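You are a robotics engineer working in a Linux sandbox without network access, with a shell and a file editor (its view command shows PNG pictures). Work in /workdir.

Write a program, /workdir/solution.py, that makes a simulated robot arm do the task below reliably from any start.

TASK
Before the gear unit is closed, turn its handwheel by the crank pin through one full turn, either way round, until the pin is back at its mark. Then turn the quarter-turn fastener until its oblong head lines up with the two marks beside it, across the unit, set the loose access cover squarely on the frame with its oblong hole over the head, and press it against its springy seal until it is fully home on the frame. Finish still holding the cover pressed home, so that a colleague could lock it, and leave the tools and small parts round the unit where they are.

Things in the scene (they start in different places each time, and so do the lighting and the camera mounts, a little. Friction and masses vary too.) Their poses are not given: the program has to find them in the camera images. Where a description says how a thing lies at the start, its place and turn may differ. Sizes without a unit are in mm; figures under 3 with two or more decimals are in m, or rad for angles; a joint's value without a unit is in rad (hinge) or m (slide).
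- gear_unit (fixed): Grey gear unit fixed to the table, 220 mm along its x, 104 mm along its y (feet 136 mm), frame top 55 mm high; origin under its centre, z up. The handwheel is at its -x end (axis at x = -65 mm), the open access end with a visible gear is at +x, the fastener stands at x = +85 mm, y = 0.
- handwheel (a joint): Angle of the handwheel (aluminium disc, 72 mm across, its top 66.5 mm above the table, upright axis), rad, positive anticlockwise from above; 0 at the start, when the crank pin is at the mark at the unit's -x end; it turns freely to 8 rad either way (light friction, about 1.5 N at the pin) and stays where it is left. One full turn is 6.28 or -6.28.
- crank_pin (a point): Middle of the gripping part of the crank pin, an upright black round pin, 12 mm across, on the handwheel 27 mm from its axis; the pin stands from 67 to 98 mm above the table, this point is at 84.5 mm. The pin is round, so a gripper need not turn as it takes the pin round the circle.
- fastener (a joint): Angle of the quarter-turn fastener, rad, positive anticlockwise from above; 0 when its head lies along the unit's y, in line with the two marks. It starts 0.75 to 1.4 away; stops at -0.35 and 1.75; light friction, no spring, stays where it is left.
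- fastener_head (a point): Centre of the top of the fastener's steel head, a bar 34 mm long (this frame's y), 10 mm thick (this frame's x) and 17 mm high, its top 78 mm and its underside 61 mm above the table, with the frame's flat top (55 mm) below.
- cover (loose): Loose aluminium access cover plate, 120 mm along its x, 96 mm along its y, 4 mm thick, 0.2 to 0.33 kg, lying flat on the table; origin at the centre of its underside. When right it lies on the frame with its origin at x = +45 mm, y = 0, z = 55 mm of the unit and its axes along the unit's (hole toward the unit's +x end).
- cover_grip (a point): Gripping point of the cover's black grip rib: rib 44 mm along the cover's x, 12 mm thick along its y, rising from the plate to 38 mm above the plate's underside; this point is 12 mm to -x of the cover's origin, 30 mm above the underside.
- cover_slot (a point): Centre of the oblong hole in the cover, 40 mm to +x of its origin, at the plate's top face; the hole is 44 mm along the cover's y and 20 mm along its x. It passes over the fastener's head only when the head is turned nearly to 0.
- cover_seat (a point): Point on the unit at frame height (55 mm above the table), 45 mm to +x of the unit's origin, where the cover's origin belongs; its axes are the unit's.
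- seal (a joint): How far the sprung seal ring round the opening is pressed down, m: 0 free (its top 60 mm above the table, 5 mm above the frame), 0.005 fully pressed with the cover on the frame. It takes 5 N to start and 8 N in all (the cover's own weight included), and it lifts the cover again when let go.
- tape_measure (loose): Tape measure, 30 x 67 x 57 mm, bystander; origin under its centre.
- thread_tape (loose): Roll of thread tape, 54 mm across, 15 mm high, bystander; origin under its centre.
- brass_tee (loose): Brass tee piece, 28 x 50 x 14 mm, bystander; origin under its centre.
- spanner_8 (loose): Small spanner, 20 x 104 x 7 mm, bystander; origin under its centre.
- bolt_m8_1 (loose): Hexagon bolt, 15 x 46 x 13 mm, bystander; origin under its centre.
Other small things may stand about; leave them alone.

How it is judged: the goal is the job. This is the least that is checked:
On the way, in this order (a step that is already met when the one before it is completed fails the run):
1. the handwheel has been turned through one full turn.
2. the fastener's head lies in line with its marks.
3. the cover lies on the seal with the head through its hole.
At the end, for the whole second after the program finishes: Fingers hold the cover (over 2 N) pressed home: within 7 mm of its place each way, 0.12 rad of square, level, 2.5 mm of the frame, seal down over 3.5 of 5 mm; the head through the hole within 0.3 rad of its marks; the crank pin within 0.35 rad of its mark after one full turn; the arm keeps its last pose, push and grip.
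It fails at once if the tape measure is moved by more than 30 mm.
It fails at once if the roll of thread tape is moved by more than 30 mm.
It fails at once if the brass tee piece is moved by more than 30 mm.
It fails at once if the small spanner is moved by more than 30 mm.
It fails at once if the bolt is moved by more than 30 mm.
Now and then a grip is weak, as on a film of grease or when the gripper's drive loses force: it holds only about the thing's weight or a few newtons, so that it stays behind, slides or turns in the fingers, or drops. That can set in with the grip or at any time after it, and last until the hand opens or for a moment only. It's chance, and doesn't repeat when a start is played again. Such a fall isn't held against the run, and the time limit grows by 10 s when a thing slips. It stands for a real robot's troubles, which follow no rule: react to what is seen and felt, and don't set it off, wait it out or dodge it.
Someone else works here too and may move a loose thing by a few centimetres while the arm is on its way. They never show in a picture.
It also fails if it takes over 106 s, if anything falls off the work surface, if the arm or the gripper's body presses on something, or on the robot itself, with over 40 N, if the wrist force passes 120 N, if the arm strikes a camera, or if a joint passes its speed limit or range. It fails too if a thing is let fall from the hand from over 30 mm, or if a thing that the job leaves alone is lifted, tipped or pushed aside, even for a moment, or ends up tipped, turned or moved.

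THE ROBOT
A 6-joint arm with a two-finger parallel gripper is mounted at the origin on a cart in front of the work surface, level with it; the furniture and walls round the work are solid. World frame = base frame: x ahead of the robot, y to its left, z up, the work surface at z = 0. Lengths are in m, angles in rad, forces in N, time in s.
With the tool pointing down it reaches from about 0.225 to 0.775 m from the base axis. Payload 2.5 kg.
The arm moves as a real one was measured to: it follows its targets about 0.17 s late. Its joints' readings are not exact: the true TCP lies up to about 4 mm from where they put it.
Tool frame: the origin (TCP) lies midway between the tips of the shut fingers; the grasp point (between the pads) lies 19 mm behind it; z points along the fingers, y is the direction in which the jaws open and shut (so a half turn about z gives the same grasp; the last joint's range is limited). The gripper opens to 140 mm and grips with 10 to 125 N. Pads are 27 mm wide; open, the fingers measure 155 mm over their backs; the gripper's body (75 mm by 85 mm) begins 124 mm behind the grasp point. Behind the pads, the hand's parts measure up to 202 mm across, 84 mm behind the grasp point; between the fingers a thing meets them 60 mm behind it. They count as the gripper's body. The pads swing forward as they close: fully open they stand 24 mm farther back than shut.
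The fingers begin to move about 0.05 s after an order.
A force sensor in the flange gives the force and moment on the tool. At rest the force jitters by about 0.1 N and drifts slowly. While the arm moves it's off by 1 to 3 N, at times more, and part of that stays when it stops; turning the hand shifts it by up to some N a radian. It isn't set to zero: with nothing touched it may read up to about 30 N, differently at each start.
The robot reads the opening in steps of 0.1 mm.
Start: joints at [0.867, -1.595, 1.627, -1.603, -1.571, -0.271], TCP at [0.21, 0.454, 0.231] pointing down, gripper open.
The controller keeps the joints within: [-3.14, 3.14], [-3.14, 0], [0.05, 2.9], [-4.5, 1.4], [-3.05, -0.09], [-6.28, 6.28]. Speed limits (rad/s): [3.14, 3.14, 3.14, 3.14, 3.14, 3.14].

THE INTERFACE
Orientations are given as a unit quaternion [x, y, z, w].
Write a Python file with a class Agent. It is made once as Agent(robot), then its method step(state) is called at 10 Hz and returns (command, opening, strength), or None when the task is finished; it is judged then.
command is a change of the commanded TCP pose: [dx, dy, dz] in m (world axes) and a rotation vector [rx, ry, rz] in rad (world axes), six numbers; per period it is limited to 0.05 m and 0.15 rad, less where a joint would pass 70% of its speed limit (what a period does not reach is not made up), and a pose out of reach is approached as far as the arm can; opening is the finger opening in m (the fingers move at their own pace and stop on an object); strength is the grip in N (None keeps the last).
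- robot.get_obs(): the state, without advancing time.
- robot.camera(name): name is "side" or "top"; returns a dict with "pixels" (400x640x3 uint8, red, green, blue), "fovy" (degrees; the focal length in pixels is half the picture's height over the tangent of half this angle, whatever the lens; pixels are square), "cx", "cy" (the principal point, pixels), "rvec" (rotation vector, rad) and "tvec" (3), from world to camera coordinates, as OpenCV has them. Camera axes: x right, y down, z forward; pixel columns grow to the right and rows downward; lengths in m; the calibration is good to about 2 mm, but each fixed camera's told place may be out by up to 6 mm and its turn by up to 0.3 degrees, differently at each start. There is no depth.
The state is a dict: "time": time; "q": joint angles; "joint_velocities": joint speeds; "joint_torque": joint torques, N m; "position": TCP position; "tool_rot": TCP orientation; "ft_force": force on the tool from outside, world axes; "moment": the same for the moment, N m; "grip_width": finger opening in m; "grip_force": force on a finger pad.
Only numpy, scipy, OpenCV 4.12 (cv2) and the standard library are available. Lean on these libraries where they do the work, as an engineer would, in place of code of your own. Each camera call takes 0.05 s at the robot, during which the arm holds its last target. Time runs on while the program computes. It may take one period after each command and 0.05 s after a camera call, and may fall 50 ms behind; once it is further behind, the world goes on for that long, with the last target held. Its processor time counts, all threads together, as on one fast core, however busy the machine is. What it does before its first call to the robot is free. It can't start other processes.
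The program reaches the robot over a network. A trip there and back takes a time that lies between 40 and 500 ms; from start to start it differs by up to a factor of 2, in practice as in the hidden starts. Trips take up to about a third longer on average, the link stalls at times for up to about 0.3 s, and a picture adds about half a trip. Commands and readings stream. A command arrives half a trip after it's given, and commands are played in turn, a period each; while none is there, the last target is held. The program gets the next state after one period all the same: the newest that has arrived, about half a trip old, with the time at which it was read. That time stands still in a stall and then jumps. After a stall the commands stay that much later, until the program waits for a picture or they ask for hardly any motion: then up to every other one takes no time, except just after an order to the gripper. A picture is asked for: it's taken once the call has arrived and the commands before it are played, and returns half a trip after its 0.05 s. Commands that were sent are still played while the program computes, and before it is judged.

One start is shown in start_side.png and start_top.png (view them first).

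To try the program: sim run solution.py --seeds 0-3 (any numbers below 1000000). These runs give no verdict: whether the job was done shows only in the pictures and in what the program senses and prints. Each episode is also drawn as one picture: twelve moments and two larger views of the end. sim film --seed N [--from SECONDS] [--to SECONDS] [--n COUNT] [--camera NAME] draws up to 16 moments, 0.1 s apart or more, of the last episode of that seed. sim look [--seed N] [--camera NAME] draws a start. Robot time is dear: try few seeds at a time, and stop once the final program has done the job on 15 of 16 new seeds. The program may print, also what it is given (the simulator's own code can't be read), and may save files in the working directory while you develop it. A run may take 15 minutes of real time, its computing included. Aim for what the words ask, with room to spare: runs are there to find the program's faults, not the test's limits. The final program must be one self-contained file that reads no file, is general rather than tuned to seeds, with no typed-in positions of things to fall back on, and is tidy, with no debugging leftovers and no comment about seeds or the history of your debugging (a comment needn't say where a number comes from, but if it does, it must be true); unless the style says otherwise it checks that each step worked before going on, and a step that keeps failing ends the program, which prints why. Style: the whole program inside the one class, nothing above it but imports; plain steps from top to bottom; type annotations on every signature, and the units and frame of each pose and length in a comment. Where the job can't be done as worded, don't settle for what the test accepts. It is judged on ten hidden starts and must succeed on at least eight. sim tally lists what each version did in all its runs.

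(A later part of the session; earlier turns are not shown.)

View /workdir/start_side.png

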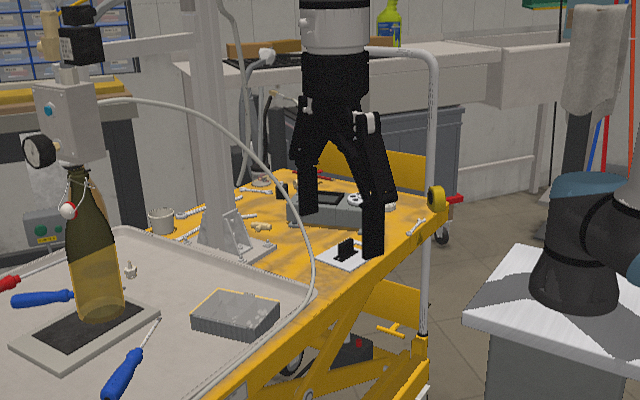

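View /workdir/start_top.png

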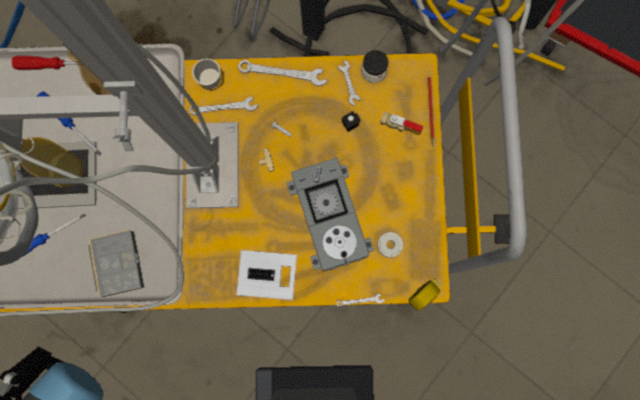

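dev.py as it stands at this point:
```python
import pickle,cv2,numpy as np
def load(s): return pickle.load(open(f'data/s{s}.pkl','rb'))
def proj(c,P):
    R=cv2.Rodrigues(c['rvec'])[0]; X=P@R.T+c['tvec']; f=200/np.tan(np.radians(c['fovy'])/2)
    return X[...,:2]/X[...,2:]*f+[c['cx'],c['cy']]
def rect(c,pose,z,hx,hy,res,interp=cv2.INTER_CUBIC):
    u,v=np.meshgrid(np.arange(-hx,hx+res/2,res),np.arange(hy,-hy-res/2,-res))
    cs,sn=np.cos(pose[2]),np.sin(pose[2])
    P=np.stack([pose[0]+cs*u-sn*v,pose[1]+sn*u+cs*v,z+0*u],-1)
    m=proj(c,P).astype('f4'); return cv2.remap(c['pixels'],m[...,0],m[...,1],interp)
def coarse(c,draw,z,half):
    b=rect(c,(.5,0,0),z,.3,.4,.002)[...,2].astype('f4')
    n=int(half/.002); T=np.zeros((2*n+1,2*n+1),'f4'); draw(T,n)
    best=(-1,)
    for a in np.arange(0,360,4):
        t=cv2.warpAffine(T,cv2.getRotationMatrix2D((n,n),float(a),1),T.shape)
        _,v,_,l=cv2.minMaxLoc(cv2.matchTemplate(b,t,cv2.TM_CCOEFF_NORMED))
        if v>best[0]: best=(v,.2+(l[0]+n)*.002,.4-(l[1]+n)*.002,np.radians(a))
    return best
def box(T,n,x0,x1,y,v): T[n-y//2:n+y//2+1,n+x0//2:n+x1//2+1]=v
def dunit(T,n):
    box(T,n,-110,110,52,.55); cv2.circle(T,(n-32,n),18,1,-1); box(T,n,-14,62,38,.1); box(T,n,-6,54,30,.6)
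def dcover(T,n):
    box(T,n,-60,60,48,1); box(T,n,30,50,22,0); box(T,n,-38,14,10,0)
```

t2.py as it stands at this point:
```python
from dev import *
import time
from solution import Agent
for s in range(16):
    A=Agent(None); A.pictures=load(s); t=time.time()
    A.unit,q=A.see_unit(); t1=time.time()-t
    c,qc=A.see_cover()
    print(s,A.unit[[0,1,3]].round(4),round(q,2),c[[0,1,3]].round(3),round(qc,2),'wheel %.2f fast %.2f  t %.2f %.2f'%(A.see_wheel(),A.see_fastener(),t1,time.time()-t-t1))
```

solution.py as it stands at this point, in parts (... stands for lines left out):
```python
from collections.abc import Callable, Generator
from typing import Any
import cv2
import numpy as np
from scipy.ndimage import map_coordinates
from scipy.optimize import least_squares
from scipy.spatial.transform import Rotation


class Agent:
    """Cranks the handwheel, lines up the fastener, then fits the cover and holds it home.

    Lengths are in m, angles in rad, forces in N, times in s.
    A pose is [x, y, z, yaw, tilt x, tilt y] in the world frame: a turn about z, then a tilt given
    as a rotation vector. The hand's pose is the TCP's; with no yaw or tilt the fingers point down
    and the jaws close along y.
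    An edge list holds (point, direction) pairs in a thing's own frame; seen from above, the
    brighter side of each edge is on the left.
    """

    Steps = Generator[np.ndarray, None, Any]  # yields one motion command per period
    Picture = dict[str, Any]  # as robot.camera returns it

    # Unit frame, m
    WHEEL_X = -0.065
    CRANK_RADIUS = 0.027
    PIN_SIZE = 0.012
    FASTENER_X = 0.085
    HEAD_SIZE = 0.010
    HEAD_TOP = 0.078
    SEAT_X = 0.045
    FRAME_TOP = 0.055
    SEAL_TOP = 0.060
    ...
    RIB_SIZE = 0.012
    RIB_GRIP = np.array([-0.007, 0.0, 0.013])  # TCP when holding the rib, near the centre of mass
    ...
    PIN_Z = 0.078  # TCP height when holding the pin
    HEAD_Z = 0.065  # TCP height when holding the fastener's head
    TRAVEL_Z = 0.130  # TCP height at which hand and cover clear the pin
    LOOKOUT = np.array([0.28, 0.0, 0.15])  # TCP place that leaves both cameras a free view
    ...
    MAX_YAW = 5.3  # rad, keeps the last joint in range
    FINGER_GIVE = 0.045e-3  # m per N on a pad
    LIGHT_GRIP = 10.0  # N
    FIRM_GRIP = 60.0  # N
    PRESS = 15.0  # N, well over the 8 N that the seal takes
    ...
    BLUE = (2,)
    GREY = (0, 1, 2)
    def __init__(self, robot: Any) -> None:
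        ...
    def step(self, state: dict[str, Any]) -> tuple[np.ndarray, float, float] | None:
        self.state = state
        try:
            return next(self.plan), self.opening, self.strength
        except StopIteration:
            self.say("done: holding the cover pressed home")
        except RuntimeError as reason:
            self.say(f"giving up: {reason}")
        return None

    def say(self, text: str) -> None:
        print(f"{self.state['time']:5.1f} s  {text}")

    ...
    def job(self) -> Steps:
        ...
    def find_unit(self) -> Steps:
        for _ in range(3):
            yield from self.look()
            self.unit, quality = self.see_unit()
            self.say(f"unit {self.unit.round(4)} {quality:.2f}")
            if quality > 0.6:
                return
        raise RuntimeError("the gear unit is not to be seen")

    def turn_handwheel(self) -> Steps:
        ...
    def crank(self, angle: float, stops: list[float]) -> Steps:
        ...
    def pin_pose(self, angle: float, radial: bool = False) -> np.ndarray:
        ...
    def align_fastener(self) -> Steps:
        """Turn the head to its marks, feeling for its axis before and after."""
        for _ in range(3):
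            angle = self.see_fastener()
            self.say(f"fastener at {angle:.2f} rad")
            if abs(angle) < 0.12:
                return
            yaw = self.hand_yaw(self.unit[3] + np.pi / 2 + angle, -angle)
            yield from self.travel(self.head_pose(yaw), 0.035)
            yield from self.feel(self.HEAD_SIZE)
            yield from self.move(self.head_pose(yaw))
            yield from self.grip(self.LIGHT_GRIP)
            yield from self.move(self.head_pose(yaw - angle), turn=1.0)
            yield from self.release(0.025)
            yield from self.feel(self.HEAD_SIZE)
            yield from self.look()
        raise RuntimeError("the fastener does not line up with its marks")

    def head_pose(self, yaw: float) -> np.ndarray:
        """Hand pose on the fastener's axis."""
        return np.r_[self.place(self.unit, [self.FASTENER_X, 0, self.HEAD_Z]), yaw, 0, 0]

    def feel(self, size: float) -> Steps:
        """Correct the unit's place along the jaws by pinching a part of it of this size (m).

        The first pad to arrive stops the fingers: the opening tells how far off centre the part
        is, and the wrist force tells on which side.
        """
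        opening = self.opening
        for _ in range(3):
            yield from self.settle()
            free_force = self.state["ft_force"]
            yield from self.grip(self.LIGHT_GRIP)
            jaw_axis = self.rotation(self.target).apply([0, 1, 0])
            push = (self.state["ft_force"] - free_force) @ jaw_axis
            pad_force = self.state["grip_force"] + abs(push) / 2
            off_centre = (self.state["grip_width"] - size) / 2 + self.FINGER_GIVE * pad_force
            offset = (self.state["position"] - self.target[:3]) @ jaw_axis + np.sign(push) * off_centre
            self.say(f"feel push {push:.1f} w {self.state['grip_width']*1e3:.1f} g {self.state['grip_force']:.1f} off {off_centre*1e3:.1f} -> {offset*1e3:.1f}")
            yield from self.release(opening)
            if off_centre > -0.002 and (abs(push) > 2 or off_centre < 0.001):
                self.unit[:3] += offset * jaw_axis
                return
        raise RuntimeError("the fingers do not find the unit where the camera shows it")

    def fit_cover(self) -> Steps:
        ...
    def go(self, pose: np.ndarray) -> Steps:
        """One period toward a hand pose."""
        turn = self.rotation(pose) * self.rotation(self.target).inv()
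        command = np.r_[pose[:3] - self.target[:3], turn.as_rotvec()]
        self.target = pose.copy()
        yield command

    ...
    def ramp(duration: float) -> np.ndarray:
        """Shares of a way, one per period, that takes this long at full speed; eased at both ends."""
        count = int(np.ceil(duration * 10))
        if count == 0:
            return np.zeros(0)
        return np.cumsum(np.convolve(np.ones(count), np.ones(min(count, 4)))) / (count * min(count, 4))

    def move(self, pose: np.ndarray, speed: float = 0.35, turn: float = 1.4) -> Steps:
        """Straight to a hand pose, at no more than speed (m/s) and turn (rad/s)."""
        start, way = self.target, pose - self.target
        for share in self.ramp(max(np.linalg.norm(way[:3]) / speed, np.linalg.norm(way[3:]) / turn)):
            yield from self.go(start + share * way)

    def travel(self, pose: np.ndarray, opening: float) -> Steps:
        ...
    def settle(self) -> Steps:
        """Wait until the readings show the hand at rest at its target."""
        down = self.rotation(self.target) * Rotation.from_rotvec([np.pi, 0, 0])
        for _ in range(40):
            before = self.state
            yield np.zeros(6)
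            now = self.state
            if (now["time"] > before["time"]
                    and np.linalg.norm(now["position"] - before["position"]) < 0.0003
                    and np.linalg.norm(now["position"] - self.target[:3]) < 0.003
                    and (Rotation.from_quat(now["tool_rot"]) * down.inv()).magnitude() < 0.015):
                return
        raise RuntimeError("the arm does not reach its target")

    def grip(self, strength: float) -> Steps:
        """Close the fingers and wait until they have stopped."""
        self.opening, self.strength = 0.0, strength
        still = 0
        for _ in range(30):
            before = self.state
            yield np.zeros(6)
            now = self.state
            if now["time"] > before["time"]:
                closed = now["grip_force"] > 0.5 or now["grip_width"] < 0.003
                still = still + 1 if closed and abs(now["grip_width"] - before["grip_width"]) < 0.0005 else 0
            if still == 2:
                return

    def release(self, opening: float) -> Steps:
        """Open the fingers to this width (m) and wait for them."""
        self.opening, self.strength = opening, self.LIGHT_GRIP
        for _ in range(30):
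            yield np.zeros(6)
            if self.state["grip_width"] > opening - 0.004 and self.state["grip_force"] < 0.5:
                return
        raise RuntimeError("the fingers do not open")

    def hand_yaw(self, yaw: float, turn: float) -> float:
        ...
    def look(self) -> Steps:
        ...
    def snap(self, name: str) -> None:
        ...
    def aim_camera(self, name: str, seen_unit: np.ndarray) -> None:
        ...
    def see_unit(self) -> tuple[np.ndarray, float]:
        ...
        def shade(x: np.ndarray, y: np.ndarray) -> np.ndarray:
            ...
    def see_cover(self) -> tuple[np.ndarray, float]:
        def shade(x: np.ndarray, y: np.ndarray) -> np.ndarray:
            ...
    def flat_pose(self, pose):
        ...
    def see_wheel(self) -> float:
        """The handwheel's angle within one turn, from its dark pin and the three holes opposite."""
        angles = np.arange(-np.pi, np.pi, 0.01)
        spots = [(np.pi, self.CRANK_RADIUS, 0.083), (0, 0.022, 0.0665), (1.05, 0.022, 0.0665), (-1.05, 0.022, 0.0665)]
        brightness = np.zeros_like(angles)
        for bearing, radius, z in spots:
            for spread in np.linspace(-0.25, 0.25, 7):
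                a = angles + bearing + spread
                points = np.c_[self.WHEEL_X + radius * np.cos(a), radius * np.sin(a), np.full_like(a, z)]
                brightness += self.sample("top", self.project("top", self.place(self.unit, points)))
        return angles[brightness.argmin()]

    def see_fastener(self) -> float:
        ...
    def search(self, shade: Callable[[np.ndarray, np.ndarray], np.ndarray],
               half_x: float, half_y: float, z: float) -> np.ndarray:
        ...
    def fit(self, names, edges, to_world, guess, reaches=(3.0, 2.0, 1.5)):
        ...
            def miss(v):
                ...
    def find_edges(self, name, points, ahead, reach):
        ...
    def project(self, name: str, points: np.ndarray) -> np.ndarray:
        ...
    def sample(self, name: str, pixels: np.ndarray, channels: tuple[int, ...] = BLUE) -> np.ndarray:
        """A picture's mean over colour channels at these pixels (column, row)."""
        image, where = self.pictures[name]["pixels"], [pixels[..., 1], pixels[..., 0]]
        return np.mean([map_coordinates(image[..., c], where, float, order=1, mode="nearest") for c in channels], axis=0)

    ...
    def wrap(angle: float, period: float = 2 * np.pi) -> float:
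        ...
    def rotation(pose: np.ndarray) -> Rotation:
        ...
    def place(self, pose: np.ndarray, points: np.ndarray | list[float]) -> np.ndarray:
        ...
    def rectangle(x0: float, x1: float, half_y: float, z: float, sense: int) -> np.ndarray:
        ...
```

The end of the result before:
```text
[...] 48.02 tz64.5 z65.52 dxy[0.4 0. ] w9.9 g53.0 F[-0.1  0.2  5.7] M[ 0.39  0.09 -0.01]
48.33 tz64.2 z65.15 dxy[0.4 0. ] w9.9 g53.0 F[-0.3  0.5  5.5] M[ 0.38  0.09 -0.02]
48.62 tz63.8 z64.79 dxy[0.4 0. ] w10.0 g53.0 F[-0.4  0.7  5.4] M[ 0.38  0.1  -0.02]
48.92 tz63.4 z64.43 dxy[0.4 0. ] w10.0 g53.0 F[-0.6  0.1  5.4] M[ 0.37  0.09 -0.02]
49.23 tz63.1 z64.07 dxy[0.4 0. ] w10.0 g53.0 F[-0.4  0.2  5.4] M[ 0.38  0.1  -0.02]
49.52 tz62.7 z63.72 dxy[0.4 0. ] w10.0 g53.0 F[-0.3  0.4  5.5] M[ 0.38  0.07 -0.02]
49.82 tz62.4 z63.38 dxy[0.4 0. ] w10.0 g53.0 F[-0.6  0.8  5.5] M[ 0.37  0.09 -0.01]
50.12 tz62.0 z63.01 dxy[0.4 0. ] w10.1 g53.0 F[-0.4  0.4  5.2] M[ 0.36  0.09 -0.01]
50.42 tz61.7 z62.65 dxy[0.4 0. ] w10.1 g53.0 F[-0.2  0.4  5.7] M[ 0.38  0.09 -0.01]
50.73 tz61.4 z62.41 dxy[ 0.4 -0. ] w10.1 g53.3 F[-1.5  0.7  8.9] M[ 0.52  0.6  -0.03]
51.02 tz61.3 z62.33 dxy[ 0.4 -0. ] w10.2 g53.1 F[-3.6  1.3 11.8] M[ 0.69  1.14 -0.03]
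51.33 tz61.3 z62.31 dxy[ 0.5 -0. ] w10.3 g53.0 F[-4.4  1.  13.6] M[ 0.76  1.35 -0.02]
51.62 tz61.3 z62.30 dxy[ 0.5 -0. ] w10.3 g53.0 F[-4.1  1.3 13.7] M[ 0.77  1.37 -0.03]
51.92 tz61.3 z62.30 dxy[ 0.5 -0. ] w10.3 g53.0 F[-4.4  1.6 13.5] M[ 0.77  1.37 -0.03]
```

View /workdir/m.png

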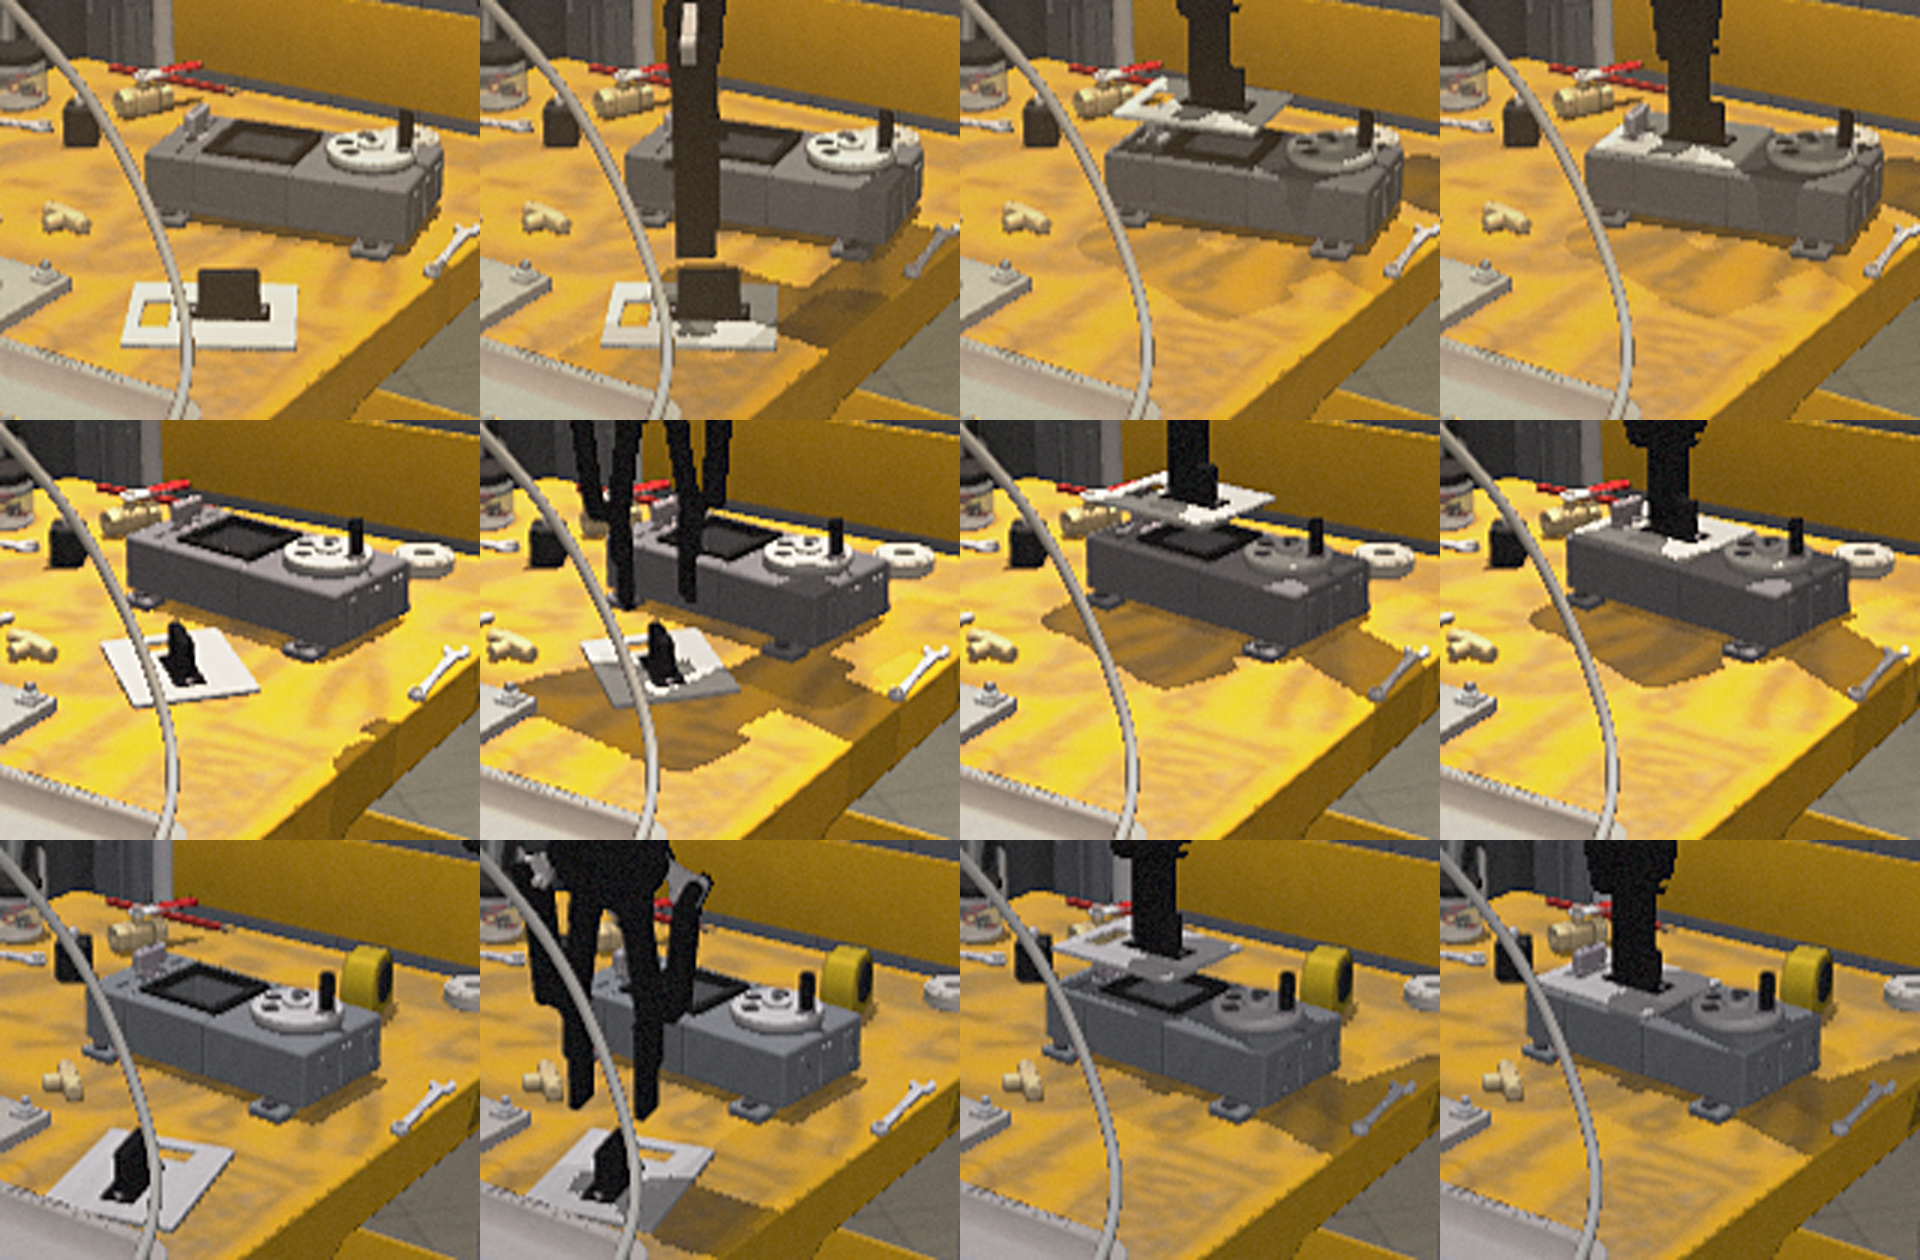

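```bash
cd /workdir; cp solution.py v1.py; cat > solution.py <<'E'
from collections.abc import Callable, Generator
from typing import Any

import cv2
import numpy as np
from scipy.ndimage import map_coordinates
from scipy.optimize import differential_evolution
from scipy.spatial.transform import Rotation


class Agent:
    """Cranks the handwheel, lines up the fastener, then fits the cover and holds it home.

    Lengths are in m, angles in rad, forces in N.
    A pose is [x, y, z, yaw, tilt x, tilt y] in the world frame: a turn about z, then a tilt given
    as a rotation vector. The hand's pose is the TCP's; with no yaw or tilt the fingers point down
    and the jaws close along y.
    An edge list holds (point, direction) pairs in a thing's own frame; seen from above, the
    brighter side of each edge is on the left.
    """

    Steps = Generator[np.ndarray, None, Any]  # yields one motion command per period

    # Unit frame, m
    WHEEL_X = -0.065
    WHEEL_TOP = 0.0665
    CRANK_RADIUS = 0.027
    PIN_SIZE = 0.012
    FASTENER_X = 0.085
    HEAD_SIZE = 0.010
    HEAD_TOP = 0.078
    SEAT_X = 0.045
    FRAME_TOP = 0.055
    SEAL_TOP = 0.060
    # Cover frame, m
    PLATE_TOP = 0.004
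    RIB_SIZE = 0.012
    RIB_GRIP = np.array([-0.006, 0.0, 0.013])  # TCP when holding the rib, near the centre of mass
    # World frame, m
    PIN_Z = 0.078  # TCP height when holding the pin
    HEAD_Z = 0.065  # TCP height when holding the fastener's head
    TRAVEL_Z = 0.145  # TCP height at which hand and cover clear the pin
    LOOKOUT = np.array([0.28, 0.0, 0.15])  # TCP place that leaves both cameras a free view
    # rad
    FULL_TURN = -2 * np.pi  # of the handwheel, clockwise
    ON_MARK = 0.12  # how near pin and head must be to their marks
    MAX_YAW = 5.3  # of the hand, keeps the last joint in range
    # N
    LIGHT_GRIP = 10.0
    FIRM_GRIP = 60.0
    TOUCH = 3.0
    PRESS = 14.0  # well over the 8 N that the seal takes
    FINGER_GIVE = 0.045e-3  # m per N on a pad
    # Colour channels; metal is bright in blue and the yellow table dark
    BLUE = (2,)
    GREY = (0, 1, 2)

    def __init__(self, robot: Any) -> None:
        cv2.setNumThreads(1)
        self.robot = robot
        self.state: dict[str, Any] = {}
        self.target = np.zeros(6)  # commanded pose of the hand
        self.opening = 0.05  # m
        self.strength = self.LIGHT_GRIP
        self.unit = np.zeros(6)  # pose of the gear unit, first as seen, then as felt
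        self.wheel = 0.0  # rad that the handwheel has turned
        self.pictures: dict[str, dict[str, Any]] = {}
        self.shift = {"top": np.zeros(2), "side": np.zeros(2)}  # pixels, camera corrections

        # The outlines as they show in the pictures, in the unit's and the cover's frame, m
        rim = np.linspace(-2.8, 2.8, 64)  # rad round the handwheel, leaving out the pin
        zero = np.zeros_like(rim)
        disc = np.stack([np.c_[self.WHEEL_X + 0.035 * np.cos(rim), 0.035 * np.sin(rim), zero + self.WHEEL_TOP],
                         np.c_[-np.sin(rim), np.cos(rim), zero]], axis=1)
        seal = self.rectangle(-0.013, 0.065, 0.0367, self.SEAL_TOP, bright=False)
        plate = self.rectangle(-0.060, 0.060, 0.048, self.PLATE_TOP, bright=True)
        hole = self.rectangle(0.030, 0.050, 0.022, self.PLATE_TOP, bright=False)
        rib_foot = self.rectangle(-0.040, 0.016, 0.011, 0.006, bright=False)
        self.unit_edges = np.vstack([disc, seal])
        self.plate_edges = np.vstack([plate, hole])
        self.cover_edges = np.vstack([plate, hole, rib_foot])
        self.plan = self.job()

    def step(self, state: dict[str, Any]) -> tuple[np.ndarray, float, float] | None:
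        self.state = state
        try:
            return next(self.plan), self.opening, self.strength
        except StopIteration:
            self.say("done: holding the cover pressed home")
        except RuntimeError as reason:
            self.say(f"giving up: {reason}")
        return None

    def say(self, text: str) -> None:
        print(f"{self.state['time']:5.1f} s  {text}")

    # ---------------------------------------------------------------- the job

    def job(self) -> Steps:
        x_axis = Rotation.from_quat(self.state["tool_rot"]).apply([1, 0, 0])
        self.target = np.r_[self.state["position"], np.arctan2(x_axis[1], x_axis[0]), 0, 0]
        yield from self.find_unit()
        yield from self.turn_handwheel()
        yield from self.bring_pin_to_mark()
        yield from self.align_fastener(self.see_fastener(0.7, 1.45))
        yield from self.fit_cover()

    def find_unit(self) -> Steps:
        for _ in range(3):
            yield from self.look()
            self.unit = self.see_unit()
            if self.share_seen("top", self.unit_edges, self.unit) > 0.6:
                return
        raise RuntimeError("the gear unit is not to be seen")

    def turn_handwheel(self) -> Steps:
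        """One full turn. The pin is felt along the unit's x first, along its y a quarter turn on."""
        yield from self.travel(self.pin_pose(radial=True), opening=0.05)
        yield from self.feel(self.PIN_SIZE)
        yield from self.crank([self.FULL_TURN / 4], loosely=True)
        yield from self.move(self.pin_pose(radial=True))
        yield from self.feel(self.PIN_SIZE)
        yield from self.crank([self.FULL_TURN - 0.12, self.FULL_TURN])
        yield from self.look()
        self.aim_cameras()

    def bring_pin_to_mark(self) -> Steps:
        """Check in the picture that the turn is complete, and make up what is missing."""
        for tries_left in (2, 1, 0):
            self.wheel += self.wrap(self.see_wheel() - self.wheel)
            self.say(f"handwheel at {self.wheel:.2f} rad")
            if abs(self.wheel - self.FULL_TURN) < self.ON_MARK:
                return
            if tries_left:
                yield from self.travel(self.pin_pose(), opening=0.05)
                yield from self.crank([self.FULL_TURN])
                yield from self.look()
        raise RuntimeError("the crank pin does not come round to its mark")

    def crank(self, stops: list[float], loosely: bool = False) -> Steps:
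        """Take the pin to these wheel angles in turn, then let go of it.

        The hand turns with the wheel, so the pads always push the pin squarely along its way.
        Held loosely, the pin can slide along the pads if the wheel's axis is not quite where it seems.
        """
        yield from self.move(self.pin_pose())
        yield from self.grip(self.LIGHT_GRIP)
        if loosely:
            self.opening = self.PIN_SIZE + 0.0015
        for stop in stops:
            for angle in self.wheel + (stop - self.wheel) * self.ramp(abs(stop - self.wheel) / 1.2):
                if not self.fingers_on(self.PIN_SIZE):
                    break
                self.wheel = angle
                yield from self.go(self.pin_pose())
        yield from self.settle()
        yield from self.release(0.05)

    def pin_pose(self, radial: bool = False) -> np.ndarray:
        """Hand pose at the pin, with the jaws along the pin's way or along the wheel's radius."""
        pin = [self.WHEEL_X - self.CRANK_RADIUS * np.cos(self.wheel), -self.CRANK_RADIUS * np.sin(self.wheel), self.PIN_Z]
        yaw_at_start = np.pi + self.wrap(self.unit[3], np.pi)  # leaves the last joint a full turn
        return np.r_[self.place(self.unit, pin), yaw_at_start + self.wheel - radial * np.pi / 2, 0, 0]

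    def align_fastener(self, angle: float) -> Steps:
        """Turn the head from this angle to its marks, feeling for its axis before and after."""
        for _ in range(3):
            if abs(angle) < self.ON_MARK:
                return
            yaw = self.hand_yaw(self.unit[3] + np.pi / 2 + angle, -angle)
            yield from self.travel(self.head_pose(yaw), opening=0.035)
            yield from self.feel(self.HEAD_SIZE)
            yield from self.move(self.head_pose(yaw))
            yield from self.grip(self.LIGHT_GRIP)
            yield from self.move(self.head_pose(yaw - angle), turn=1.0)
            yield from self.settle()
            yield from self.release(0.025)
            yield from self.feel(self.HEAD_SIZE)
            yield from self.look()
            self.aim_cameras()
            angle = self.see_fastener()
            self.say(f"fastener at {angle:.2f} rad")
        if abs(angle) >= self.ON_MARK:
            raise RuntimeError("the fastener does not line up with its marks")

    def head_pose(self, yaw: float) -> np.ndarray:
        """Hand pose on the fastener's axis."""
        return np.r_[self.place(self.unit, [self.FASTENER_X, 0, self.HEAD_Z]), yaw, 0, 0]

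    def feel(self, size: float) -> Steps:
        """Correct the unit's place along the jaws by pinching a part of it of this size (m).

        The first pad to arrive stops the fingers: the opening tells how far off centre the part
        is, and the wrist force tells on which side.
        """
        opening = self.opening
        jaw_axis = self.rotation(self.target).apply([0, 1, 0])
        for _ in range(3):
            yield from self.settle()
            free_force = self.state["ft_force"]
            yield from self.grip(self.LIGHT_GRIP)
            push = (self.state["ft_force"] - free_force) @ jaw_axis
            pad_force = self.state["grip_force"] + abs(push) / 2
            off_centre = (self.state["grip_width"] - size) / 2 + self.FINGER_GIVE * pad_force
            offset = (self.state["position"] - self.target[:3]) @ jaw_axis + np.sign(push) * off_centre
            yield from self.release(opening)
            if off_centre > -0.002 and (abs(push) > 2 or off_centre < 0.001):
                self.unit[:3] += offset * jaw_axis
                return
        raise RuntimeError("the fingers do not find the unit where the camera shows it")

    def fit_cover(self) -> Steps:
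        """Pick the cover up and press it home; after any mishap, look where it lies and start over."""
        cover = self.see_cover(on_table=True)
        for _ in range(5):
            if (yield from self.grasp_cover(cover)):
                home = self.home_pose(cover)
                if (yield from self.carry_cover(cover, home)):
                    # Only a cover that was picked from a level rest is sure to be square in the hand.
                    if (yield from self.press_cover(home)) and not cover[4:].any():
                        return
                    yield from self.move(self.raised(self.target, 0.002))
            yield from self.release(0.04)
            yield from self.look()
            cover = self.see_cover(on_table=False)
            if cover[2] == 0:  # back on the table: it may have struck pin or head as it fell
                yield from self.bring_pin_to_mark()
                yield from self.align_fastener(self.see_fastener())
        raise RuntimeError("the cover does not go home")

    def grasp_cover(self, cover: np.ndarray) -> Steps:
        """Grip the rib of a cover at this pose; returns whether it is held."""
        yaw = self.hand_yaw(cover[3], self.wrap(self.unit[3] - cover[3]))
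        above = np.r_[self.place(cover, self.RIB_GRIP + [0, 0, 0.036]), yaw, cover[4:]]
        yield from self.travel(above, opening=0.04)
        self.snap("side")
        if self.cover_has_moved(cover):
            self.say("the cover has been moved")
            return False
        if (yield from self.lower(0.036)) is not None:
            self.say("the fingers met something on their way to the rib")
            yield from self.move(above)
            return False
        for _ in range(2):
            yield from self.grip(self.FIRM_GRIP)
            if self.holds_cover():
                return True
            self.say("no firm hold on the rib")
            yield from self.release(0.04)
        return False

    def home_pose(self, cover: np.ndarray) -> np.ndarray:
        """Hand pose that has the cover, just gripped at this pose, fully home on the frame."""
        yaw = self.target[3] + self.wrap(self.unit[3] - cover[3])
        return np.r_[self.place(self.unit, self.RIB_GRIP + [self.SEAT_X, 0, self.FRAME_TOP]), yaw, 0, 0]

    def carry_cover(self, cover: np.ndarray, home: np.ndarray) -> Steps:
        """Bring the cover from its pose to straight above home; returns whether it is still in the hand."""
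        grasp = self.target
        if cover[2] == self.SEAL_TOP:
            yield from self.move(np.r_[home[:2], grasp[2] + 0.003, home[3:]], speed=0.05)
            return True
        yield from self.move(np.r_[grasp[:2], self.TRAVEL_Z, grasp[3:]], speed=0.2)
        if self.fingers_on(self.RIB_SIZE) and not self.holds_cover():
            self.say("the grip has gone weak: putting the cover back")
            yield from self.move(self.raised(grasp, 0.025), speed=0.2)
            yield from self.lower(0.025)
            return False
        if self.fingers_on(self.RIB_SIZE):
            yield from self.move(np.r_[home[:2], self.TRAVEL_Z, home[3:]], speed=0.25)
        if self.fingers_on(self.RIB_SIZE):
            yield from self.move(self.raised(home, 0.050), speed=0.1)  # clear even if it has slid down
            return True
        self.say("the cover has slipped out of the fingers")
        return False

    def press_cover(self, home: np.ndarray) -> Steps:
        """Lower the cover until the frame stops it; returns whether it is held there, at the right height.

        With a weak grip the fingers slide down the rib until their tips bear on its foot, so the
        hand may end lower than home, but never higher.
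        """
        stop = yield from self.lower(self.target[2] - home[2] + 0.016, holding=True)
        if stop is None:
            self.say("the cover did not meet the frame")
            return False
        touch_z, force = stop
        first_touch, height = touch_z - home[2], self.state["position"][2] - home[2]
        self.say(f"cover touched {first_touch * 1000:.1f} mm and stopped {height * 1000:.1f} mm above home, "
                 f"pressed with {force:.0f} N, gripped with {self.state['grip_force']:.0f} N")
        return first_touch < 0.012 and height < 0.002 and self.holds_cover()

    def holds_cover(self) -> bool:
        return self.fingers_on(self.RIB_SIZE) and self.state["grip_force"] > self.FIRM_GRIP / 3

    # ---------------------------------------------------------------- moving

    def go(self, pose: np.ndarray) -> Steps:
        """One period toward a hand pose."""
        turn = self.rotation(pose) * self.rotation(self.target).inv()
        command = np.r_[pose[:3] - self.target[:3], turn.as_rotvec()]
        self.target = pose
        yield command

    @staticmethod
    def ramp(seconds: float) -> np.ndarray:
        """Shares of a way, one per period, that takes this long at full speed; eased at both ends."""
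        periods = int(np.ceil(seconds * 10))
        if periods == 0:
            return np.zeros(0)
        speeds = np.convolve(np.ones(periods), np.ones(min(periods, 4)))
        return np.cumsum(speeds) / speeds.sum()

    def move(self, pose: np.ndarray, speed: float = 0.35, turn: float = 1.4) -> Steps:
        """Straight to a hand pose, at no more than speed (m/s) and turn (rad/s)."""
        start, way = self.target, pose - self.target
        for share in self.ramp(max(np.linalg.norm(way[:3]) / speed, np.linalg.norm(way[3:]) / turn)):
            yield from self.go(start + share * way)

    def travel(self, pose: np.ndarray, opening: float) -> Steps:
        """Over to a hand pose at travel height, then down to it, with this opening (m)."""
        self.opening = opening
        yield from self.move(np.r_[pose[:2], self.TRAVEL_Z, pose[3:]])
        yield from self.move(pose, speed=0.15)

    def lower(self, distance: float, holding: bool = False) -> Steps:
        """Advance along the fingers by up to distance (m), until pressing steadily on something.

        The target is never more than a few mm ahead of the last reading, which bounds the force
        however late that reading is. Returns the TCP's world z (m) at first touch and the force,
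        or None if nothing stopped the hand, or the cover that it was holding is gone.
        """
        yield from self.settle()
        start, up = self.target, self.rotation(self.target).apply([0, 0, 1])
        readings = []
        for _ in range(4):
            yield np.zeros(6)
            readings.append(self.state["ft_force"] @ up)
        free_force, touch_z = np.mean(readings), start[2]
        depth, steady = 0.0, 0
        for _ in range(250):
            reached = (start[:3] - self.state["position"]) @ up
            force = self.state["ft_force"] @ up - free_force
            if force < self.TOUCH:
                touch_z = self.state["position"][2]
            steady = steady + 1 if force > self.PRESS else 0
            if steady == 6:
                return touch_z, force
            if reached > distance - 0.0005 or (holding and not self.fingers_on(self.RIB_SIZE)):
                return None
            if force > 2 * self.PRESS:
                depth = reached + 0.0015
            elif force < self.PRESS:
                lead = 0.004 if force < self.TOUCH else 0.0016
                depth = min(max(depth, reached + lead), depth + 0.0015, distance)
            yield from self.go(self.raised(start, -depth))
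        raise RuntimeError("the hand neither advances nor meets anything")

    def settle(self) -> Steps:
        """Wait until the readings show the hand at rest at its target."""
        pointing = self.rotation(self.target) * Rotation.from_rotvec([np.pi, 0, 0])
        for _ in range(40):
            before = self.state
            yield np.zeros(6)
            now = self.state
            if (now["time"] > before["time"]
                    and np.linalg.norm(now["position"] - before["position"]) < 0.0003
                    and np.linalg.norm(now["position"] - self.target[:3]) < 0.005
                    and (Rotation.from_quat(now["tool_rot"]) * pointing.inv()).magnitude() < 0.02):
                return
        raise RuntimeError("the arm does not reach its target")

    def grip(self, strength: float) -> Steps:
        """Close the fingers and wait until they have stopped."""
        self.opening, self.strength = 0.0, strength
        still = 0
        for _ in range(30):
            before = self.state
            yield np.zeros(6)
            now = self.state
            if now["time"] > before["time"]:
                closed = now["grip_force"] > 0.5 or now["grip_width"] < 0.003
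                still = still + 1 if closed and abs(now["grip_width"] - before["grip_width"]) < 0.0005 else 0
            if still == 2:
                return

    def release(self, opening: float) -> Steps:
        """Open the fingers to this width (m) and wait for them."""
        self.opening, self.strength = opening, self.LIGHT_GRIP
        for _ in range(30):
            yield np.zeros(6)
            if self.state["grip_width"] > opening - 0.004:
                return
        raise RuntimeError("the fingers do not open")

    def fingers_on(self, size: float) -> bool:
        """Whether the opening is that of a grip on a thing of this size (m)."""
        return abs(self.state["grip_width"] - size) < 0.005

    def hand_yaw(self, yaw: float, turn: float) -> float:
        """The nearest yaw that gives the same grasp as this one and leaves room for a further turn."""
        options = self.wrap(yaw) + np.pi * np.arange(-2, 3)
        options = options[(abs(options) < self.MAX_YAW) & (abs(options + turn) < self.MAX_YAW)]
        return options[abs(options - self.target[3]).argmin()]

    # ---------------------------------------------------------------- seeing

    def look(self) -> Steps:
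        """Lift the hand clear, draw it back out of view and take both pictures."""
        yield from self.move(self.raised(self.target, max(self.TRAVEL_Z - self.target[2], 0)), speed=0.2)
        yield from self.move(np.r_[self.LOOKOUT, self.target[3], 0, 0])
        self.snap("top")
        self.snap("side")

    def snap(self, camera: str) -> None:
        self.pictures[camera] = self.robot.camera(camera)

    def aim_cameras(self) -> None:
        """Correct both cameras so that they show the unit where the fingers felt it."""
        middle = [0, 0, self.SEAL_TOP]
        for camera, picture in self.pictures.items():
            sideways = cv2.Rodrigues(picture["rvec"])[0][:2]  # the camera's x and y in the world
            seen = self.match([camera], self.unit_edges, self.unit, 0.022 * np.c_[sideways, np.zeros((2, 3))])
            self.shift[camera] += (self.project(camera, self.place(seen, middle))
                                   - self.project(camera, self.place(self.unit, middle)))

    def see_unit(self) -> np.ndarray:
        """The unit's pose in the top picture."""
        x, y = np.meshgrid(np.arange(-40, 41) * 0.003, np.arange(-20, 21) * 0.003)  # unit frame, m
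        wheel = np.hypot(x - self.WHEEL_X, y) < 0.036
        opening = (abs(x - 0.026) < 0.032) & (abs(y) < 0.030)
        seal = (abs(x - 0.026) < 0.039) & (abs(y) < 0.037)
        body = (abs(x) < 0.110) & (abs(y) < 0.052)
        rough = self.search(np.select([wheel, opening, seal, body], [1.0, 0.6, 0.1, 0.55]), self.SEAL_TOP)
        return self.match(["top"], self.unit_edges, rough, self.level_moves(0.006, 0.07))

    def see_cover(self, on_table: bool) -> np.ndarray:
        """The cover's pose; exactly level if it lies on the table or in its place on the seal."""
        x, y = np.meshgrid(np.arange(-23, 24) * 0.003, np.arange(-19, 20) * 0.003)  # cover frame, m
        plate = (abs(x) < 0.061) & (abs(y) < 0.049)
        hole = (abs(x - 0.040) < 0.010) & (abs(y) < 0.022)
        rib_foot = (abs(x + 0.012) < 0.028) & (abs(y) < 0.011)
        cover = self.search(plate & ~hole & ~rib_foot, self.PLATE_TOP)
        if not on_table:
            cover = self.see_fallen_cover(cover)
        if not cover[4:].any():
            cover = self.match(["top"], self.plate_edges, cover, self.level_moves(0.006, 0.07))
        self.say(f"cover at {cover.round(3)}")
        if self.share_seen("top", self.plate_edges, cover) < 0.5:
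            raise RuntimeError("the cover is not to be seen lying rib up")
        return cover

    def see_fallen_cover(self, rough: np.ndarray) -> np.ndarray:
        """The cover's pose at any height and tilt, from both cameras, given its rough pose on the table."""
        picture = self.pictures["top"]
        sight = -cv2.Rodrigues(picture["rvec"])[0].T @ picture["tvec"] - rough[:3]  # to the camera
        rise = np.r_[sight / sight[2] * 0.05, 0, 0, 0]
        moves = np.vstack([self.level_moves(0.015, 0.2), rise * 1.1, 0.7 * np.eye(6)[4:]])
        cover = self.match(["top", "side"], self.cover_edges, rough + rise, moves)
        seat = self.place(self.unit, [self.SEAT_X, 0, self.SEAL_TOP])
        if np.linalg.norm(cover[4:]) < 0.06:
            if abs(cover[2]) < 0.005:
                return np.r_[cover[:2], 0, cover[3], 0, 0]
            if np.linalg.norm(cover[:3] - seat) < 0.008 and abs(self.wrap(cover[3] - self.unit[3])) < 0.3:
                return np.r_[cover[:2], self.SEAL_TOP, cover[3], 0, 0]
        return cover

    def cover_has_moved(self, cover: np.ndarray) -> bool:
        """Whether the side picture shows the cover clearly better somewhere else than at this pose."""
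        near = self.match(["side"], self.cover_edges, cover, self.level_moves(0.005, 0.05))
        far = self.match(["side"], self.cover_edges, cover, self.level_moves(0.045, 0.5))
        return self.likeness(["side"], self.cover_edges, far) > 1.25 * self.likeness(["side"], self.cover_edges, near)

    def see_wheel(self) -> float:
        """The handwheel's angle within one turn, from its dark pin and the three holes opposite."""
        angles = np.arange(-np.pi, np.pi, 0.01)
        pin = (np.pi, self.CRANK_RADIUS, 0.083)  # bearing (rad), radius and height (m) on the wheel
        holes = [(bearing, 0.022, self.WHEEL_TOP) for bearing in (-1.05, 0, 1.05)]
        brightness = np.zeros_like(angles)
        for bearing, radius, z in [pin, *holes]:
            arcs = angles[:, None] + bearing + np.linspace(-0.25, 0.25, 7)
            points = np.dstack([self.WHEEL_X + radius * np.cos(arcs), radius * np.sin(arcs), np.full_like(arcs, z)])
            brightness += self.sample("top", self.project("top", self.place(self.unit, points))).sum(axis=1)
        return angles[brightness.argmin()]

    def see_fastener(self, lowest: float = -0.35, highest: float = 1.75) -> float:
        """The fastener's angle: where frame, rim, groove, rim and frame best show as stripes."""
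        across, along = np.meshgrid(np.linspace(-0.006, 0.006, 5), np.linspace(-0.014, 0.014, 21))
        points = np.dstack([across, along, np.full_like(along, self.HEAD_TOP)])  # head frame, m
        axis = self.place(self.unit, [self.FASTENER_X, 0, 0])
        angles = np.arange(lowest, highest, 0.01)
        heads = np.array([self.place(np.r_[axis, self.unit[3] + angle, 0, 0], points) for angle in angles])
        stripes = self.sample("top", self.project("top", heads), self.GREY) @ [-1, 2, -2, 2, -1]
        return angles[stripes.sum(axis=1).argmax()]

    def search(self, template: np.ndarray, z: float) -> np.ndarray:
        """Rough pose of a thing in the top picture, from its plan at height z (m) in 3 mm cells."""
        cell, size = 0.003, 301  # m, cells
        corner = np.array([0.05, -0.45])  # world frame, m: of the square in front of the arm
        grid = np.dstack(np.meshgrid(np.arange(size), np.arange(size))) * cell + corner
        plan = self.sample("top", self.project("top", np.dstack([grid, np.full((size, size), z)])))
        plan, template = plan.astype(np.float32), template.astype(np.float32)
        best, pose = -np.inf, np.zeros(6)
        for degrees in range(0, 360, 4):
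            warp = cv2.getRotationMatrix2D((size // 2, size // 2), degrees, 1)
            scores = cv2.matchTemplate(cv2.warpAffine(plan, warp, (size, size)), template, cv2.TM_CCOEFF_NORMED)
            _, score, _, (column, row) = cv2.minMaxLoc(scores)
            if score > best:
                centre = cv2.invertAffineTransform(warp) @ [column + template.shape[1] // 2, row + template.shape[0] // 2, 1]
                best, pose = score, np.r_[centre * cell + corner, 0, self.wrap(np.radians(degrees)), 0, 0]
        return pose

    def match(self, cameras: list[str], edges: np.ndarray, guess: np.ndarray, moves: np.ndarray) -> np.ndarray:
        """The pose at which the edges best fit the pictures, within plus or minus each move of the guess."""
        result = differential_evolution(lambda shares: -self.likeness(cameras, edges, guess + shares.T @ moves),
                                        [(-1, 1)] * len(moves), popsize=25, maxiter=25 * len(moves), tol=0.002,
                                        strategy="rand1bin", mutation=(0.3, 0.7), recombination=0.9,
                                        vectorized=True, updating="deferred", polish=False, rng=0)
        return guess + result.x @ moves

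    @staticmethod
    def level_moves(distance: float, turn: float) -> np.ndarray:
        """Pose changes along world x and y (m) and in yaw (rad)."""
        return np.diag([distance, distance, 0, turn, 0, 0])[[0, 1, 3]]

    def likeness(self, cameras: list[str], edges: np.ndarray, poses: np.ndarray) -> np.ndarray:
        """How well the edges show at each pose; the root keeps a few strong edges from deciding."""
        return sum(np.sqrt(np.maximum(self.contrast(camera, edges, poses), 0)).mean(axis=-1) for camera in cameras)

    def share_seen(self, camera: str, edges: np.ndarray, pose: np.ndarray) -> float:
        return np.mean(self.contrast(camera, edges, pose) > 10)

    def contrast(self, camera: str, edges: np.ndarray, poses: np.ndarray) -> np.ndarray:
        """The fall in brightness across each edge point, for each pose."""
        pixels = self.project(camera, self.place(poses, edges[:, 0]))
        along = self.project(camera, self.place(poses, edges[:, 0] + 0.001 * edges[:, 1])) - pixels
        across = along[..., ::-1] * [-1, 1] / np.linalg.norm(along, axis=-1, keepdims=True)
        return self.sample(camera, pixels - across) - self.sample(camera, pixels + across)

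    def project(self, camera: str, points: np.ndarray) -> np.ndarray:
        """Pixels (column, row) of world points (m) in a camera's picture."""
        picture = self.pictures[camera]
        seen = points @ cv2.Rodrigues(picture["rvec"])[0].T + picture["tvec"]
        focal = picture["pixels"].shape[0] / 2 / np.tan(np.radians(picture["fovy"]) / 2)
        return seen[..., :2] / seen[..., 2:] * focal + [picture["cx"], picture["cy"]] + self.shift[camera]

    def sample(self, camera: str, pixels: np.ndarray, channels: tuple[int, ...] = BLUE) -> np.ndarray:
        """A picture's mean over colour channels at these pixels (column, row)."""
        image, where = self.pictures[camera]["pixels"], [pixels[..., 1], pixels[..., 0]]
        return np.mean([map_coordinates(image[..., c], where, float, order=1) for c in channels], axis=0)

    # ---------------------------------------------------------------- geometry

    @staticmethod
    def wrap(angle: float, period: float = 2 * np.pi) -> float:
        return (angle + period / 2) % period - period / 2

    @staticmethod
    def rotation(poses: np.ndarray) -> Rotation:
        tilt, yaw = poses[..., [4, 5, 3]] * [1, 1, 0], poses[..., [4, 5, 3]] * [0, 0, 1]
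        return Rotation.from_rotvec(tilt) * Rotation.from_rotvec(yaw)

    def place(self, poses: np.ndarray, points: np.ndarray | list[float]) -> np.ndarray:
        """World positions (m) of points given in the frame of a pose, or of each of a stack of poses."""
        origin = poses[:3] if poses.ndim == 1 else poses[:, None, :3]
        return np.asarray(points) @ self.rotation(poses).as_matrix().swapaxes(-1, -2) + origin

    def raised(self, pose: np.ndarray, distance: float) -> np.ndarray:
        """A hand pose drawn back along its fingers by distance (m)."""
        return np.r_[self.place(pose, [0, 0, distance]), pose[3:]]

    @staticmethod
    def rectangle(x_from: float, x_to: float, half_y: float, z: float, bright: bool) -> np.ndarray:
        """Edge list of a level rectangle (m) that is brighter or darker than its surround."""
        corners = np.array([[x_from, -half_y, z], [x_to, -half_y, z], [x_to, half_y, z], [x_from, half_y, z]])
        edges = []
        for start, end in zip(corners, np.roll(corners, -1, axis=0)):
            length = np.linalg.norm(end - start)
            along = (end - start) / length
            for distance in np.linspace(0.004, length - 0.004, int(length / 0.003)):
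                edges.append([start + distance * along, along if bright else -along])
        return np.array(edges)
E
cat > t2.py <<'E'
from dev import *
import time,v1
from solution import Agent
np.set_printoptions(suppress=True,linewidth=200)
for s in (0,1,2,4,5,6,7,8,9,10):
    L,P=pickle.load(open(f'data/run{s}.pkl','rb'))
    A=Agent(None); B=v1.Agent(None); A.state={'time':0}; A.say=lambda t:None
    A.pictures=B.pictures={p['name']:p['pic'] for p in P[:2]}
    t=[time.time()]; u=A.see_unit(); t.append(time.time()); du=(u-B.see_unit()[0])[[0,1,3]]*1e3; q=A.share_seen('top',A.unit_edges,u)
    A.pictures={p['name']:p['pic'] for p in P[4:6]}; B.pictures=dict(A.pictures); A.unit=P[6]['unit']; t.append(time.time()); A.aim_cameras(); t.append(time.time())
    B.shift=A.shift
    c=A.see_cover(True); dc=(c-B.see_cover()[0])[[0,1,3]]*1e3;t.append(time.time())
    f=A.match(['top','side'],A.cover_edges,c+[.004,-.003,.05,.05,0,0],np.diag([.015,.015,.055,.2,.7,.7])); t.append(time.time())
    c2=A.see_cover(False)
    A.pictures['side']=P[6]['pic']; t.append(time.time()); m=[A.cover_has_moved(c+d) for d in (0,np.r_[.012,0,0,0,0,0],np.r_[0,.015,0,0,0,0],np.r_[.03,-.02,0,.2,0,0],np.r_[.01,-.016,0,0,0,0])]; t.append(time.time())
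    print(s,du.round(1),round(q,2),'shift',A.shift['top'].round(1),A.shift['side'].round(1),'dc',dc.round(1),round(A.share_seen('top',A.plate_edges,c),2),'free',((f-c)*1e3).round(0),abs(c2-c).max().round(4),np.array(m)*1,np.diff(t)[[0,2,4,6]].round(2),A.see_wheel().round(2),A.see_fastener().round(2))
E
python3 -c "import scipy;print(scipy.__version__)"; OMP_NUM_THREADS=1 python3 t2.py
```

```text
1.16.1
Traceback (most recent call last):
  File "/workdir/t2.py", line 12, in <module>
    c=A.see_cover(True); dc=(c-B.see_cover()[0])[[0,1,3]]*1e3;t.append(time.time())
  File "/workdir/solution.py", line 450, in see_cover
    raise RuntimeError("the cover is not to be seen lying rib up")
RuntimeError: the cover is not to be seen lying rib up
```

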